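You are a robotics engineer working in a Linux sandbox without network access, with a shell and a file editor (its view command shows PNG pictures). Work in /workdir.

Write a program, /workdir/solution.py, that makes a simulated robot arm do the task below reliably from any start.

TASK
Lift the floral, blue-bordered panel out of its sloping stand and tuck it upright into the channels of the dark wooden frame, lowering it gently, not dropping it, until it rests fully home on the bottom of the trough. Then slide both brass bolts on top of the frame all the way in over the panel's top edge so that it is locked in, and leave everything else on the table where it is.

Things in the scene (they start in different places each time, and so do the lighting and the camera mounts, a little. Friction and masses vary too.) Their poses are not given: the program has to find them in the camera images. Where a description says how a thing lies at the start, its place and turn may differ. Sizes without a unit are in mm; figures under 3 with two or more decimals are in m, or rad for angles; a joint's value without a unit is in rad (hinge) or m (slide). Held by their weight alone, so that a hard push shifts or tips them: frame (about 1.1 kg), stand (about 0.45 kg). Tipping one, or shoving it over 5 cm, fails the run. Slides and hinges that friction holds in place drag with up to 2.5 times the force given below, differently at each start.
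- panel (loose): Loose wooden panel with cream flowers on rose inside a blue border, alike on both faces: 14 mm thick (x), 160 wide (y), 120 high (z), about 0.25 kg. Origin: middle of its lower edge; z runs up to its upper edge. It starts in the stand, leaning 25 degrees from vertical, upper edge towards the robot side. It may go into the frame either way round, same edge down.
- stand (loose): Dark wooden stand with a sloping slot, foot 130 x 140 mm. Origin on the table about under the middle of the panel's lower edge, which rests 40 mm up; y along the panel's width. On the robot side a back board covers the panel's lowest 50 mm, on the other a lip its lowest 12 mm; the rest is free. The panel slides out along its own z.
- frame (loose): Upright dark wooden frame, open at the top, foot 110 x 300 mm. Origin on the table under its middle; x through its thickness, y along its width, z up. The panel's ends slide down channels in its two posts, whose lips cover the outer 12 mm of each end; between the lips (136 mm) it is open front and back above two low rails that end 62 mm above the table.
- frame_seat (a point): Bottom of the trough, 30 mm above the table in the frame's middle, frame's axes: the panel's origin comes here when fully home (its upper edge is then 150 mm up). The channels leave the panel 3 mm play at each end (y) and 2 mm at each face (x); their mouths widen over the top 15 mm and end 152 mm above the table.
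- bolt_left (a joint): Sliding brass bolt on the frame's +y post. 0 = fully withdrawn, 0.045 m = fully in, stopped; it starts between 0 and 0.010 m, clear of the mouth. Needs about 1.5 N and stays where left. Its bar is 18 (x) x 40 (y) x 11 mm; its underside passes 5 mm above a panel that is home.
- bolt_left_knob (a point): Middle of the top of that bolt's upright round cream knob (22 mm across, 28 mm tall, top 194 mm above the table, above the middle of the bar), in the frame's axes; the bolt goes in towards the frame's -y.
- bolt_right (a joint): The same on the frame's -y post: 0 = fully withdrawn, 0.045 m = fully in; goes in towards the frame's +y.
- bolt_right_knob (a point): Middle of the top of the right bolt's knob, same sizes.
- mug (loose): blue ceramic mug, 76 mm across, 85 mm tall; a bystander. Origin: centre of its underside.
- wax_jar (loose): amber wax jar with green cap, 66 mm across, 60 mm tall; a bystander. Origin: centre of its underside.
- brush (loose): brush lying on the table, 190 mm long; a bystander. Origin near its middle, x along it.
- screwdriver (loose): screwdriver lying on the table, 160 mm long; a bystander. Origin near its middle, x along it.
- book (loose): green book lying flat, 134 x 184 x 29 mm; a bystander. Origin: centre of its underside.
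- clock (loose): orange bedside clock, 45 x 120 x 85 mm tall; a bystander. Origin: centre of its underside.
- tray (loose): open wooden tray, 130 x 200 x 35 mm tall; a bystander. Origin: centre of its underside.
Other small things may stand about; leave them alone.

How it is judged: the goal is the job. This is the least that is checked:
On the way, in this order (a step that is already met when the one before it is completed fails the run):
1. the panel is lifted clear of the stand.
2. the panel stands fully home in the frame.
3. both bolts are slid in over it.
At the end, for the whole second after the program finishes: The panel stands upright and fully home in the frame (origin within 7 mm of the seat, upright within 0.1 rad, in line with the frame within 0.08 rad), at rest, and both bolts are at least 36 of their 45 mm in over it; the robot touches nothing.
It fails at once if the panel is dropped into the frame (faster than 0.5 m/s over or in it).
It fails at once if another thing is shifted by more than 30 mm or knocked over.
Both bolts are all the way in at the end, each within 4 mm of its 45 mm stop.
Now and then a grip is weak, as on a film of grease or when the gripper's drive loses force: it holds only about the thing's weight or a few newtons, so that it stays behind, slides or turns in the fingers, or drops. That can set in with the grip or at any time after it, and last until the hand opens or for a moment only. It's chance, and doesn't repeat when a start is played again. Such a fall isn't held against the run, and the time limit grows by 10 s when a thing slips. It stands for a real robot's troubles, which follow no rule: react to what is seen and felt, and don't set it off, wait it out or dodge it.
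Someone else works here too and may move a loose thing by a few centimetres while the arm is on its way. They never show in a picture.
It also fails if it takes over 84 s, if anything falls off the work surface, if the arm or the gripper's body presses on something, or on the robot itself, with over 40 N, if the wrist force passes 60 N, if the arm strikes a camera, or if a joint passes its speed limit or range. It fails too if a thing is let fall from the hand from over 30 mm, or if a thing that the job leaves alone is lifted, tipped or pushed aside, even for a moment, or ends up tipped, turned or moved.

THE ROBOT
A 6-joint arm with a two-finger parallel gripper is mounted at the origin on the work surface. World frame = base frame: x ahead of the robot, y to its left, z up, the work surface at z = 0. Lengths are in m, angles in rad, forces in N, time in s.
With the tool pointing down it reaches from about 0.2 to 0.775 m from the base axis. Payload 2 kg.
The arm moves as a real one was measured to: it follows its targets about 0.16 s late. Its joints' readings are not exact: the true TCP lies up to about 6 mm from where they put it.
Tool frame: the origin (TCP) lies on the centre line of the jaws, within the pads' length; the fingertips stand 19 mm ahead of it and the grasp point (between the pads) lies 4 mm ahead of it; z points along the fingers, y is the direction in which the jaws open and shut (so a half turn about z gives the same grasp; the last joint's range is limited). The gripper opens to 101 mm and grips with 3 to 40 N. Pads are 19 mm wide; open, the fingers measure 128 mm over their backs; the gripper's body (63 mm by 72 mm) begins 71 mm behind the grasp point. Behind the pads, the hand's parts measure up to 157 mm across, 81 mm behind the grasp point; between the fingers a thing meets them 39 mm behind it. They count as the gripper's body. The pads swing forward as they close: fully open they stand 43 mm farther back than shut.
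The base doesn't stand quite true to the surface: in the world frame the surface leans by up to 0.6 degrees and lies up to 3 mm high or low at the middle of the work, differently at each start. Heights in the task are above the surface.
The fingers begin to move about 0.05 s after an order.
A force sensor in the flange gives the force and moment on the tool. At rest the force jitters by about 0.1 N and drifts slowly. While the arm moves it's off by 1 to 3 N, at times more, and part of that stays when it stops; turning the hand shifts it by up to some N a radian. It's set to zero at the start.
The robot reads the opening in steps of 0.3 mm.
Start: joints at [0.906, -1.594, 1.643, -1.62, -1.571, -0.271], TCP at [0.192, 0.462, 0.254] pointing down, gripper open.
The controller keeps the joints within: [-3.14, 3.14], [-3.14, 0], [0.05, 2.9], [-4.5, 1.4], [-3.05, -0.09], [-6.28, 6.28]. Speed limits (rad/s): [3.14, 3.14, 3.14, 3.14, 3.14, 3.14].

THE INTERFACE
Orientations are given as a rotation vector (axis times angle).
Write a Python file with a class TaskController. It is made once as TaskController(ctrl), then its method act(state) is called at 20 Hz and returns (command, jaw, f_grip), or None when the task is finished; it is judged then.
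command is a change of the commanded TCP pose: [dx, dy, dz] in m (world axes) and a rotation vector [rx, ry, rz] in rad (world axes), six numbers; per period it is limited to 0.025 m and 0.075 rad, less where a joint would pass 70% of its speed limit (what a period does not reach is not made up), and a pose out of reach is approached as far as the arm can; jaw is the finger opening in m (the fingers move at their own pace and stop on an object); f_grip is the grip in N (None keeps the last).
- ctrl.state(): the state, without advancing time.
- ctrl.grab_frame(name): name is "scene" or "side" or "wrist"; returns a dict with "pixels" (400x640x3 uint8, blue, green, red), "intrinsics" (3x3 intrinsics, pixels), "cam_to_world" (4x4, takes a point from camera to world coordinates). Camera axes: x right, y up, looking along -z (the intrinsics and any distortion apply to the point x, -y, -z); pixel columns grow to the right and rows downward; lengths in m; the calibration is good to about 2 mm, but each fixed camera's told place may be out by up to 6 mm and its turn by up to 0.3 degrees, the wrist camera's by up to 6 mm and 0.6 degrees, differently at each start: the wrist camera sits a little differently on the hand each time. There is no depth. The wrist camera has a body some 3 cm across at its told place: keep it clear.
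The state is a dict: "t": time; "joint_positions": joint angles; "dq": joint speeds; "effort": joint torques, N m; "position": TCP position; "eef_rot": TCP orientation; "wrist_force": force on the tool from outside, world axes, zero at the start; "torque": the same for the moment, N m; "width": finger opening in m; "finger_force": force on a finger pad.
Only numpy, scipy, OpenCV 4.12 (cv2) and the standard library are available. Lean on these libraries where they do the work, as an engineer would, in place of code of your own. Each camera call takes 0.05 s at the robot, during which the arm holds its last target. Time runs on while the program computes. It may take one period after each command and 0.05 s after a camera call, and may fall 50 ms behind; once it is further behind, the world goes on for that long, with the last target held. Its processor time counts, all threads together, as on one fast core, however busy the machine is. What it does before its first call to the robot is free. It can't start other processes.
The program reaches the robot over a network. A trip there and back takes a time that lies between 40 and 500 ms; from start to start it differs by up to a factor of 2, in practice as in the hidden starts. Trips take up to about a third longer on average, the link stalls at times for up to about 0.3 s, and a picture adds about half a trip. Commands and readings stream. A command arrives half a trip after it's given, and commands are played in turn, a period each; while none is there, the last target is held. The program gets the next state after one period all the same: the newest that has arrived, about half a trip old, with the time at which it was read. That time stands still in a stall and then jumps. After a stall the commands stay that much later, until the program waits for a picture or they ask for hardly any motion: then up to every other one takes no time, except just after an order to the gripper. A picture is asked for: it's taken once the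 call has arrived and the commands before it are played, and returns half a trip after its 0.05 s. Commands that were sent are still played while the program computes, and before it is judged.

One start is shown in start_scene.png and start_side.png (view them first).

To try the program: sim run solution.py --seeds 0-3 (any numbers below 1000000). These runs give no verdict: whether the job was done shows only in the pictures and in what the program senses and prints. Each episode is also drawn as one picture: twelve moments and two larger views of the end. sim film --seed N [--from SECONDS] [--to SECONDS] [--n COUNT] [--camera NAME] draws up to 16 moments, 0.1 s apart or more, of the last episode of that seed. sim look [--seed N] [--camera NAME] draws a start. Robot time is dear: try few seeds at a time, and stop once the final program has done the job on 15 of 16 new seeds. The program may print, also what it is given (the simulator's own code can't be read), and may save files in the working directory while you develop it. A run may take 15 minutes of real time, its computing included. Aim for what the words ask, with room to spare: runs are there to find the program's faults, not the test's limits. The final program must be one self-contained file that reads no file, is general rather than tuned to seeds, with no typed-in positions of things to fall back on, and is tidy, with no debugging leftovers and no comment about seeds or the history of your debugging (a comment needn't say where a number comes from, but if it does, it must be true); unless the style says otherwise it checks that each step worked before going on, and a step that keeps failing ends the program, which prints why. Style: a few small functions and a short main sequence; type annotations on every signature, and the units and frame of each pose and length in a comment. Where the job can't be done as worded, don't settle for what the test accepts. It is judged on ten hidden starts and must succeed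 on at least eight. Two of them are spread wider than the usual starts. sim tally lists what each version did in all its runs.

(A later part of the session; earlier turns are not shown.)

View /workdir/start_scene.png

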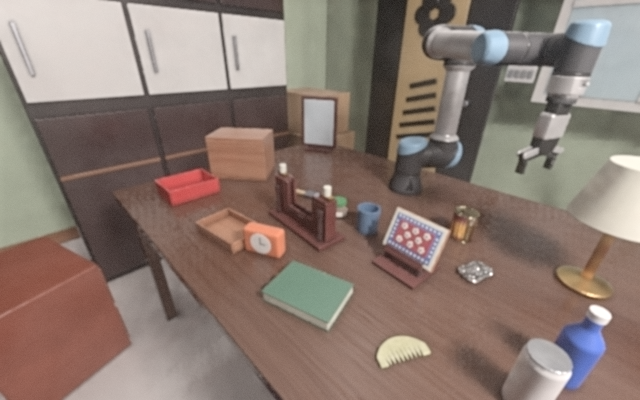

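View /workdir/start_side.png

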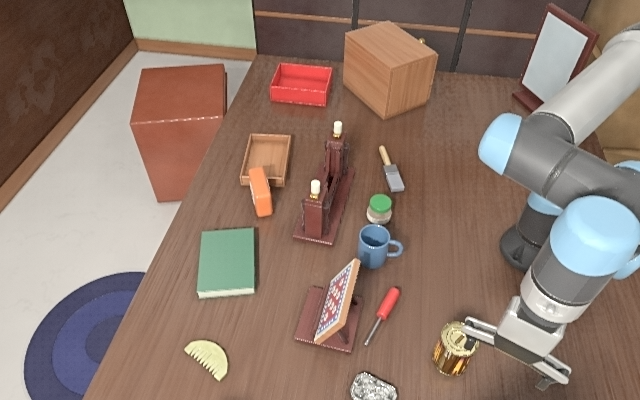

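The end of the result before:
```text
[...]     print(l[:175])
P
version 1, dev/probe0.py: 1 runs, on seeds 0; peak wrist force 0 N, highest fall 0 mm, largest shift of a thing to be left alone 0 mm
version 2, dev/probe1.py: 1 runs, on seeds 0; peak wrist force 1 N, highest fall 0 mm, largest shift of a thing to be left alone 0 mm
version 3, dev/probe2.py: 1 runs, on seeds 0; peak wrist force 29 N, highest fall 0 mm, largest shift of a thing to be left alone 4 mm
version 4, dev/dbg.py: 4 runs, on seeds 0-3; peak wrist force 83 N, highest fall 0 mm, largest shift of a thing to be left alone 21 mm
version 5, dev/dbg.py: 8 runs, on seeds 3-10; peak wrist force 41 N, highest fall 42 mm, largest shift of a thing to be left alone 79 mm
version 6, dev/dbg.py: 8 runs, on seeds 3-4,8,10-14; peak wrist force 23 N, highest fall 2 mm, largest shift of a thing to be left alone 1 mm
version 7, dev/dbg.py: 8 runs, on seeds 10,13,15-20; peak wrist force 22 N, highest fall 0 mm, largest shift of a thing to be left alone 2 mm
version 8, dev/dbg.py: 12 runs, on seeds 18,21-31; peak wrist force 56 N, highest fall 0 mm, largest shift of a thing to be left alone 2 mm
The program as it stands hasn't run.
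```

```bash
cd /workdir && cat dev/t.py dev/t15.py; ls dev/data/*.pkl | wc -l; grep -E "grasp P" dev/runs.log | tail -60 | awk '{print $NF}' | tr '\n' ' '; echo; grep -E "find_frame F" dev/runs.log | tail -120 | awk '{print $NF}' | tr '\n' ' '
```

```bash
cd /workdir && grep -n "seed 31" dev/last.txt; tail -75 dev/last.txt | cut -c1-170
```

```text
import sys,pickle,time; sys.path.insert(0,'/workdir')
from solution import *
np.set_printoptions(precision=4,suppress=True,linewidth=170)
def pix(v): return np.uint8(np.clip(cv2.cvtColor(v.lab,cv2.COLOR_Lab2BGR)*255+.5,0,255))
def draw(v,fits,k=3):
    im=cv2.resize(pix(v),None,fx=k,fy=k,interpolation=cv2.INTER_CUBIC)
    for f in fits:
        w=v
        for g in fits:
            if g is not f: w=w.behind(g)
        m=match_edges(w,f,2)
        for p,o,ww in zip(v.remounted(f.remount).project(apply(f.pose,f.shape.points[m.index])),m.offsets,m.clarity):
            cv2.circle(im,tuple(np.int32(((p+.5)*k-.5)*16)),24 if k>2 else 12,(0,255,0) if abs(o)<1.2 and ww>.3 else (255,0,0),-1,cv2.LINE_AA,4)
    return im
def desc(f): return '%s %s %s s=%.2f'%((f.pose[:3,3]*1000).round(1),np.degrees(Rotation.from_matrix(f.pose[:3,:3]).as_euler('ZYX')).round(2),(f.bolts*1000).round(1) if f.model is FRAME else '',f.support)
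def loadv(tag):
    d=pickle.load(open('/workdir/dev/data/%s.pkl'%tag,'rb'));V=[]
    for v in d[0]:
        v=dict(v);p=v.pop('pixels');p=np.load(p) if isinstance(p,str) else p;v['lab']=cv2.cvtColor(np.float32(p)/255,cv2.COLOR_BGR2Lab);V.append(View(**v))
    return V,d[1]
def sheet(ims,name='sheet',n=3):
    ims=[cv2.putText(m.copy(),str(i),(5,25),0,0.8,(0,255,255),2) for i,m in enumerate(ims)]
    while len(ims)%n: ims.append(ims[0]*0)
    cv2.imwrite('/workdir/dev/%s.png'%name,np.vstack([np.hstack(ims[i:i+n]) for i in range(0,len(ims),n)]))
from t import *
import re
from multiprocessing import Pool
def one(tag):
    d=pickle.load(open('/workdir/dev/data/%s.pkl'%tag,'rb'));V,L=loadv(tag);s=tag
    hv=sorted({x[0] for x in d[2] if x[5]=='held_panel'})
    for j in sorted(set(hv+[x[0] for x in d[2] if x[5]=='grasp' and x[0]+1 in hv])):
        v=replace(V[j],screens=((V[j].tool,hand_boxes(.0134)),));G=v.tool@inv(ALONG)
        if j not in hv: h=track(v,Fit(PANEL,G),PANEL_TAKEN);hold=shift(*(inv(h.pose)@v.tool)[:3,3])@ALONG;s+=' *'
        else: h=held_panel(v,hold)
        D=inv(G)@h.pose;s+=' [y%.1f z%.0f r%.1f %.2f]'%(D[1,3]*1000,D[2,3]*1000,np.degrees(rotvec_of(D))[0],h.support)
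    return s
if __name__=='__main__':
    tags=sys.argv[1:] or re.findall(r'tag (\w+)',open('last.txt').read())+'677c fcbd 498f 31c5 984b d240 73aa 74c4'.split()
    with Pool(4) as P: print('\n'.join(P.map(one,tags)))
40
s=0.96 s=0.89 s=0.33 s=0.30 s=0.38 s=0.29 s=0.56 s=0.83 s=0.84 s=0.85 s=0.75 s=0.88 s=0.71 s=0.87 s=0.80 s=0.78 s=0.73 s=0.93 s=0.72 s=0.88 s=0.68 s=0.86 s=0.72 s=0.93 s=0.88 s=0.95 s=0.74 s=0.89 s=0.75 s=0.86 s=0.74 s=0.87 s=0.84 s=0.93 s=0.73 s=0.93 s=0.69 s=0.87 s=0.78 s=0.85 s=0.85 s=0.94 s=0.75 s=0.95 s=0.80 s=0.74 s=0.66 s=0.89 s=0.58 s=0.90 s=0.79 s=0.77 s=0.87 s=0.91 s=0.69 s=0.85 s=0.60 s=0.81 s=0.60 s=0.90 
s=0.85 s=0.81 s=0.76 s=0.69 s=0.54 s=0.06 s=0.78 s=0.58 s=0.62 s=0.61 s=0.91 s=0.93 s=0.88 s=0.87 s=0.83 s=0.09 s=0.20 s=0.18 s=0.91 s=0.81 s=0.86 s=0.75 s=0.76 s=0.87 s=0.80 s=0.78 s=0.85 s=0.77 s=0.15 s=0.22 s=0.30 s=0.93 s=0.76 s=0.81 s=0.71 s=0.71 s=0.84 s=0.91 s=0.83 s=0.82 s=0.89 s=0.87 s=0.81 s=0.83 s=0.88 s=0.84 s=0.87 s=0.16 s=0.14 s=0.20 s=0.87 s=0.87 s=0.87 s=0.76 s=0.75 s=0.88 s=0.87 s=0.32 s=0.89 s=0.93 s=0.89 s=0.81 s=0.86 s=0.89 s=0.88 s=0.88 s=0.86 s=0.81 s=0.86 s=0.87 s=0.82 s=0.88 s=0.17 s=0.49 s=0.20 s=0.86 s=0.90 s=0.88 s=0.88 s=0.81 s=0.90 s=0.09 s=0.89 s=0.77 s=0.87 s=0.93 s=0.92 s=0.78 s=0.82 s=0.91 s=0.95 s=0.84 s=0.84 s=0.91 s=0.14 s=0.85 s=0.74 s=0.79 s=0.84 s=0.89 s=0.81 s=0.84 s=0.84 s=0.84 s=0.84 s=0.87 s=0.79 s=0.77 s=0.74 s=0.73 s=0.94 s=0.94 s=0.18 s=0.83 s=0.95 s=0.94 s=0.24 s=0.86 s=0.93 s=0.92
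```

```text
439:seed 31: stopped at 44.39 s: the arm or the gripper's body pressed on something with over 40 N (gripper body on panel_c0) (44.39 s, 3.38 s of it while the program computed)
502:seed 31 drawn, picture: /workdir/pics/film_43_31.png
     33.0   v10 find_frame F [652.7 -45.3  -0.7] [11.  -0.3 -0.6] [6.4 2. ] s=0.74
     33.0   v10 measure_bolts F [652.6 -45.3  -0.7] [11.  -0.3 -0.6] [6.4 1.9] s=0.74
     33.0   v10 seat_panel P [-2.   0.2  1.5] [0.1 0.  0. ]  s=0.94
     35.9   probe slide_bolt False left 0.0 peak [-0.1  1.5  1. ] ff 0 w 55.0
     39.1   probe slide_bolt False left 0.0 peak [-4.7  2.2 11.7] ff 17 w 21.3
     42.9   probe slide_bolt False left 0.0 peak [1.7 0.2 0.3] ff 0 w 55.0
     46.2   probe slide_bolt False left 0.0 peak [ 0.1 -7.6  7.9] ff 17 w 21.0
     48.6   v11 find_frame F [652.8 -45.2  -0.7] [10.8 -0.3 -0.5] [45. 45.] s=0.73
     48.6   v11 measure_bolts F [652.8 -45.   -0.7] [10.8 -0.3 -0.4] [44.8 44.7] s=0.73
     48.6 Done: the panel is home and both bolts are in.
seed 31: stopped at 44.39 s: the arm or the gripper's body pressed on something with over 40 N (gripper body on panel_c0) (44.39 s, 3.38 s of it while the program compute
  peaks (forces smoothed over 0.04 s; joint_speed as a share of its limit): {'wrist_N': 56.26, 'joint_speed': 0.35}; upsets: ['frame was moved 18 mm at 23.3 s']
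  printed:
      0.0 tag 342f t0 0.1917
      5.1   v1 <genexpr> F [536.7 231.1   3.8] [-6.7 -0.5 -0.1] [3.6 7.6] s=0.94
      5.1   v1 <genexpr> F [577.7  64.3  -4.2] [20.4  0.4  1.1] [49.8 52. ] s=0.40
      8.6   v2 survey F [536.8 231.1   4.1] [-6.7 -0.5 -0.1] [3.8 7.6] s=0.93
      8.6   v2 survey F [533.  233.4  -3. ] [-6.8 -0.6 -0.2] [3.6 6.3] s=0.91
      8.6   v2 survey F [543.2 242.6   2.4] [-6.5 -1.4 -0.1] [4.4 5.5] s=0.85
      8.6   v2 survey F [534.5 240.9   4.6] [-7.  -0.8  0.3] [4.2 6.2] s=0.86 mount [-4.1 -5.2 -1.6] [0.59 0.24 0.46]
     11.2   v3 find_panel P [575.1 -40.8 131.4] [-24.8 -25.2  -0.1]  s=0.92
     13.4   v4 grasp P [576.7 -41.  132.1] [-24.1 -25.2  -0.4]  s=0.60
     14.7   probe grasp False left 0.0 peak [-1.2  0.7  0.7] ff 0 w 55.0
     15.9   v5 grasp P [0.3 0.3 0. ] [-0.4 -0.7  0.7]  s=0.90
     17.1   v6 held_panel P [0.3 0.3 0.9] [-0.3 -0.7  0.7]  s=0.90
     17.1   v6 held_panel P [ 0.3  0.3 -0. ] [-0.4 -0.7  0.7]  s=0.90
     20.6   v7 held_panel P [ 0.3  0.1 -1.1] [-0.4 -0.7  0.9]  s=0.93
     20.6   v7 held_panel P [ 0.3  0.2 -0. ] [-0.4 -0.7  0.8]  s=0.93
     20.6   v7 find_frame F [534.3 240.9   4.6] [-7.  -0.7  0.3] [4.2 6.2] s=0.94
     22.3   probe lower False left 0.0 peak [-1.9 -1.  -1.1] ff 15 w 13.8
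     22.8   v8 held_panel P [ 0.3  0.2 -0.5] [-0.4 -0.6  0.8]  s=0.94
     22.8   v8 held_panel P [ 0.2  0.2 -0. ] [-0.6 -0.7  0.8]  s=0.95
     22.8   v8 find_frame F [534.4 240.6   4.6] [-6.9 -0.6  0.2] [4.2 6.2] s=0.94
     23.9   probe lower True left 18.0 peak [ 0.2  9.1 15.2] ff 18 w 13.8
     24.6 insert: looking for the frame again
     26.1   v9 held_panel P [0.3 0.8 7.4] [-0.4 -0.5 -6.2]  s=0.88
     26.1   v9 held_panel P [ 0.1  0.4 -0. ] [-0.3 -0.6 -6.5]  s=0.89
     26.1   v9 find_frame F [536.  241.7   4.7] [-6.7 -0.6  0.2] [4.2 6.2] s=0.18
     26.1   v9 find_frame F [522.9 251.5   4.6] [-7.3 -1.   0.2] [4.2 1.9] s=0.83
     28.1   v10 held_panel P [0.3 2.  5.5] [-0.7 -0.5 -2.6]  s=0.82
     28.1   v10 held_panel P [ 0.5  1.7 -0. ] [-0.4 -0.5 -2.6]  s=0.84
     28.1   v10 find_frame F [521.6 251.9   4.6] [-7.4 -0.8  0.3] [4.2 1.9] s=0.95
     29.9   probe lower False left 0.0 peak [ 0.6 -2.2 -0. ] ff 15 w 13.8
     30.5   v11 held_panel P [0.3 1.3 0.3] [-0.4 -0.6 -1.2]  s=0.79
     30.5   v11 held_panel P [ 0.5  2.1 -0. ] [-0.3 -0.6 -1.9]  s=0.75
     30.5   v11 find_frame F [521.8 252.    4.6] [-7.2 -0.6  0.3] [4.2 1.9] s=0.94
     32.2   probe lower False left 0.0 peak [0.9 4.2 3.3] ff 16 w 13.8
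     33.4   probe lower True left 69.4 peak [-10.2  -4.   45.5] ff 22 w 13.8
     33.9   v12 descend F [520.7 251.    4.6] [-6.8 -0.6  0.3] [4.2 1.9] s=0.21
     34.9 insert: looking for the frame again
     36.4   v13 held_panel P [ 0.3  4.1 10.2] [-1.1  2.2 -1.9]  s=0.88
     36.4   v13 held_panel P [-0.4  3.7  0. ] [-1.3  2.1 -1.9]  s=0.89
     36.4   v13 find_frame F [521.9 250.2   4.6] [-7.  -1.1  0.3] [4.2 1.9] s=0.24
     36.4   v13 find_frame F [519.5 230.4   4.6] [-6.9 -0.9  0. ] [4.3 2.1] s=0.86
     38.4   v14 held_panel P [ 0.3  2.2 13.5] [-1.1  2.2 -8.2]  s=0.88
     38.4   v14 held_panel P [-0.5  3.2 -0.3] [-1.3  2.1 -3.3]  s=0.89
     38.4   v14 find_frame F [518.4 231.    4.6] [-6.9 -0.8  0.2] [4.3 2.1] s=0.93
     40.4   probe lower False left 0.0 peak [-1.9  0.3  0.1] ff 15 w 13.8
     40.9   v15 held_panel P [0.3 4.  5.7] [-1.5  0.3 -1.9]  s=0.75
     40.9   v15 held_panel P [ 0.1  3.8 -0. ] [-1.4  0.3 -1.9]  s=0.73
     40.9   v15 find_frame F [518.8 231.    4.6] [-6.8 -0.7  0.2] [4.3 2.1] s=0.92
     42.9   probe lower False left 0.0 peak [1.  0.5 2.7] ff 16 w 13.8
seed 18 drawn, picture: /workdir/pics/film_43_18.png
seed 21 drawn, picture: /workdir/pics/film_43_21.png
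seed 22 drawn, picture: /workdir/pics/film_43_22.png
seed 23 drawn, picture: /workdir/pics/film_43_23.png
seed 24 drawn, picture: /workdir/pics/film_43_24.png
seed 25 drawn, picture: /workdir/pics/film_43_25.png
seed 26 drawn, picture: /workdir/pics/film_43_26.png
seed 27 drawn, picture: /workdir/pics/film_43_27.png
seed 28 drawn, picture: /workdir/pics/film_43_28.png
seed 29 drawn, picture: /workdir/pics/film_43_29.png
seed 30 drawn, picture: /workdir/pics/film_43_30.png
seed 31 drawn, picture: /workdir/pics/film_43_31.png
12 run
```

```bash
cd /workdir/dev && cat > t16.py <<'E'
from t import *
import re,glob
from multiprocessing import Pool
def one(tag):
  try:
    d=pickle.load(open('/workdir/dev/data/%s.pkl'%tag,'rb'));V,L=loadv(tag);s=tag
    F=None;hold=None;P=None
    hv=sorted({x[0] for x in d[2] if x[5]=='held_panel'})
    for x in d[2]:
        j=x[0];v=V[j]
        if x[5]=='find_panel': P=x[2]
        if x[5]=='grasp' and j+1 in hv:
            G=v.tool@inv(ALONG)
            h=track(v,Fit(PANEL,G),PANEL_TAKEN);hold=shift(*(inv(h.pose)@v.tool)[:3,3])@ALONG;s+=' ref %.2f/%.2f'%(h.support,track(v,Fit(PANEL,G),(0.001,0.002,0,0.001,0.005,0.005)).support)
        elif x[5]=='grasp':
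            s+=' pre %.2f/%.2f'%(refine([v],Fit(PANEL,P),PANEL_FROM_ABOVE).support,refine([v],Fit(PANEL,P),(0.004,0.003,0.002,0.005,0.005,0.02)).support)
            s+=' false %.2f'%max(f.support for f in [refine([v],Fit(PANEL,shift(r*np.cos(a),r*np.sin(a))@P),PANEL_FROM_ABOVE) for a in np.arange(8)*np.pi/4 for r in (.018,.03)] if gap(f.pose,x[2])[0]>.004)
        if x[5]=='find_frame': F=Fit(FRAME,x[2],x[3])
        if x[5]=='descend':
            t=time.time();h=held_panel(v.behind(F,0.001),hold);D=inv(over_frame(F,SEAT_HEIGHT))@h.pose
            s+=' seat [y%.1f z%.0f r%.1f %.2f] t%.2f F%.2f'%(D[1,3]*1000,D[2,3]*1000,np.degrees(rotvec_of(D))[0],h.support,time.time()-t,find_frame(v.behind(h),F).support)
    return s
  except Exception as e: return tag+repr(e)
if __name__=='__main__':
    tags=sys.argv[1:] or re.findall(r'tag (\w+)',open('runs.log').read())[-20:]
    with Pool(4) as P: print('\n'.join(P.map(one,tags)))
E
python3 t16.py; grep "probe lower" last.txt | awk '{print}' | cut -c1-90 | head -60
```

```text
677c pre 0.73/0.93 false 0.58 ref 0.94/0.94
fcbd pre 0.72/0.93 false 0.48 ref 0.88/0.88
498f pre 0.68/0.88 false 0.53 ref 0.60/0.89
31c5 pre 0.72/0.93 false 0.51 ref 0.92/0.92
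984b pre 0.88/0.89 false 0.53 ref 0.95/0.95
70c1UnpicklingError('pickle data was truncated')
d240 pre 0.84/0.93 false 0.58 ref 0.93/0.91
73aa pre 0.73/0.89 false 0.45 ref 0.92/0.92
89db pre 0.69/0.89 false 0.53 ref 0.87/0.87 seat [y-0.3 z-7 r-2.1 0.76] t0.04 F0.13 seat [y-1.0 z-1 r1.1 0.88] t0.04 F0.76
8aee pre 0.78/0.92 false 0.50 ref 0.87/0.83 seat [y0.1 z-0 r0.6 0.89] t0.03 F0.65
6736 pre 0.85/0.94 false 0.54 ref 0.89/0.90 seat [y-0.2 z0 r-1.3 0.80] t0.04 F0.80
dfa3 pre 0.75/0.94 false 0.47 ref 0.88/0.88 seat [y0.6 z-1 r1.2 0.80] t0.04 F0.77
f5a1 pre 0.80/0.85 false 0.49 ref 0.79/0.78 seat [y0.1 z-0 r1.8 0.81] t0.07 F0.76
486b pre 0.66/0.86 false 0.57 ref 0.89/0.89 seat [y-0.0 z-2 r0.8 0.87] t0.03 F0.76
5db0 pre 0.58/0.90 false 0.53 ref 0.90/0.90 seat [y-0.1 z0 r1.8 0.82] t0.04 F0.81
db88 pre 0.79/0.78 false 0.46 ref 0.88/0.88 seat [y0.6 z9 r1.0 0.82] t0.05 F0.82
029c pre 0.87/0.91 false 0.46 ref 0.91/0.95 seat [y0.1 z0 r0.1 0.81] t0.04 F0.73
753f pre 0.69/0.91 false 0.47 ref 0.85/0.84 seat [y-0.3 z-0 r1.2 0.88] t0.04 F0.72
bc0a pre 0.60/0.69 false 0.54 ref 0.82/0.82 seat [y-0.2 z-1 r-1.4 0.83] t0.05 F0.74
342f pre 0.60/0.95 false 0.52 ref 0.61/0.95 seat [y-1.1 z79 r-14.6 0.89] t0.28 F0.24
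     22.2   probe lower False left 0.0 peak [-0.8 -1.5  0.1] ff 16 w 13.4
     24.4   probe lower False left 0.0 peak [ 0.5 -0.6  0.8] ff 16 w 13.4
     26.6   probe lower False left 0.0 peak [ 0.  -1.5 -0.7] ff 16 w 13.4
     28.7   probe lower False left 0.0 peak [1.9 0.7 0.9] ff 6 w 13.8
     36.2   probe lower False left 0.0 peak [ 1.2 -0.3  1. ] ff 20 w 13.4
     38.6   probe lower False left 0.0 peak [0.1 0.2 1.2] ff 20 w 13.4
     40.8   probe lower False left 0.0 peak [ 0.9 -1.   1.2] ff 20 w 13.4
     42.4   probe lower True left 6.4 peak [-3.8  0.7 18.8] ff 8 w 13.8
     24.5   probe lower False left 0.0 peak [-1.1 -1.1 -0.2] ff 17 w 13.4
     26.8   probe lower False left 0.0 peak [-0.9  0.6  0.4] ff 17 w 13.4
     29.1   probe lower False left 0.0 peak [-0.7 -1.8  0.3] ff 17 w 13.4
     30.8   probe lower True left 7.2 peak [-2.2  3.7 18.5] ff 8 w 13.8
     24.1   probe lower False left 0.0 peak [-0.4 -0.7  1.1] ff 15 w 13.4
     26.5   probe lower False left 0.0 peak [ 1.4  0.2 -0.4] ff 15 w 13.4
     28.8   probe lower False left 0.0 peak [-1.7 -0.8  0.1] ff 15 w 13.4
     30.4   probe lower True left 7.7 peak [-3.3 -0.6 20.3] ff 8 w 13.8
     24.2   probe lower False left 0.0 peak [ 0.9 -1.7  0.5] ff 15 w 13.8
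     31.9   probe lower False left 0.0 peak [ 1.8 -0.6  0.7] ff 15 w 13.8
     34.2   probe lower False left 0.0 peak [1.1 1.  0.8] ff 15 w 13.8
     36.5   probe lower False left 0.0 peak [-0.7  0.2 -1.5] ff 15 w 13.8
     38.1   probe lower True left 6.7 peak [-2.5  2.1 18.5] ff 8 w 13.8
     23.6   probe lower False left 0.0 peak [1.4 0.5 1.4] ff 15 w 13.8
     26.9   probe lower False left 0.0 peak [0.6 0.3 1.8] ff 15 w 13.8
     29.2   probe lower False left 0.0 peak [2.4 0.2 0.5] ff 15 w 13.8
     30.9   probe lower True left 7.1 peak [-2.8 -0.4 18.3] ff 8 w 13.8
     21.7   probe lower False left 0.0 peak [-1.  -1.4  1.3] ff 16 w 13.4
     23.9   probe lower False left 0.0 peak [-0.   1.2 -0.4] ff 16 w 13.4
     26.2   probe lower False left 0.0 peak [ 1.  -1.3 -0.3] ff 16 w 13.4
     27.9   probe lower True left 5.3 peak [-3.1  1.9 18.3] ff 8 w 13.8
     23.5   probe lower False left 0.0 peak [-1.3  0.5  1. ] ff 16 w 13.4
     25.9   probe lower False left 0.0 peak [-1.3  1.2 -0. ] ff 16 w 13.4
     28.2   probe lower False left 0.0 peak [ 1.8 -0.5 -0.9] ff 15 w 13.4
     29.9   probe lower True left 7.4 peak [-3.4 -1.3 17.4] ff 8 w 13.8
     24.5   probe lower False left 0.0 peak [0.4 1.8 1.4] ff 15 w 13.8
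     28.0   probe lower False left 0.0 peak [-0.2  0.7  1.4] ff 15 w 13.8
     30.3   probe lower False left 0.0 peak [ 1.1 -0.7 -1.2] ff 15 w 13.8
     31.9   probe lower True left 7.7 peak [-4.  -2.7 19.1] ff 8 w 13.8
     22.7   probe lower False left 0.0 peak [-1.1 -0.5  1.4] ff 17 w 13.4
     25.0   probe lower False left 0.0 peak [-1.4 -0.4  0.3] ff 17 w 13.4
     27.2   probe lower False left 0.0 peak [-1.  -0.5  1.4] ff 17 w 13.4
     28.8   probe lower True left 7.5 peak [-2.9  2.5 18.4] ff 8 w 13.8
     24.8   probe lower False left 0.0 peak [-0.2 -1.8  0.8] ff 16 w 13.4
     27.2   probe lower False left 0.0 peak [-0.8  0.6  1.2] ff 16 w 13.4
     29.5   probe lower False left 0.0 peak [0.3 2.1 1.3] ff 16 w 13.4
     31.2   probe lower True left 7.0 peak [-2.9  3.7 19.6] ff 8 w 13.8
     23.4   probe lower False left 0.0 peak [ 0.5 -1.3  1. ] ff 15 w 13.8
     25.9   probe lower False left 0.0 peak [1.7 0.2 0.3] ff 15 w 13.8
     28.2   probe lower False left 0.0 peak [1.5 0.2 1.1] ff 15 w 13.8
     29.9   probe lower True left 6.8 peak [-5.   1.7 16.7] ff 8 w 13.8
     22.3   probe lower False left 0.0 peak [-1.9 -1.  -1.1] ff 15 w 13.8
     23.9   probe lower True left 18.0 peak [ 0.2  9.1 15.2] ff 18 w 13.8
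     29.9   probe lower False left 0.0 peak [ 0.6 -2.2 -0. ] ff 15 w 13.8
     32.2   probe lower False left 0.0 peak [0.9 4.2 3.3] ff 16 w 13.8
     33.4   probe lower True left 69.4 peak [-10.2  -4.   45.5] ff 22 w 13.8
     40.4   probe lower False left 0.0 peak [-1.9  0.3  0.1] ff 15 w 13.8
     42.9   probe lower False left 0.0 peak [1.  0.5 2.7] ff 16 w 13.8
```

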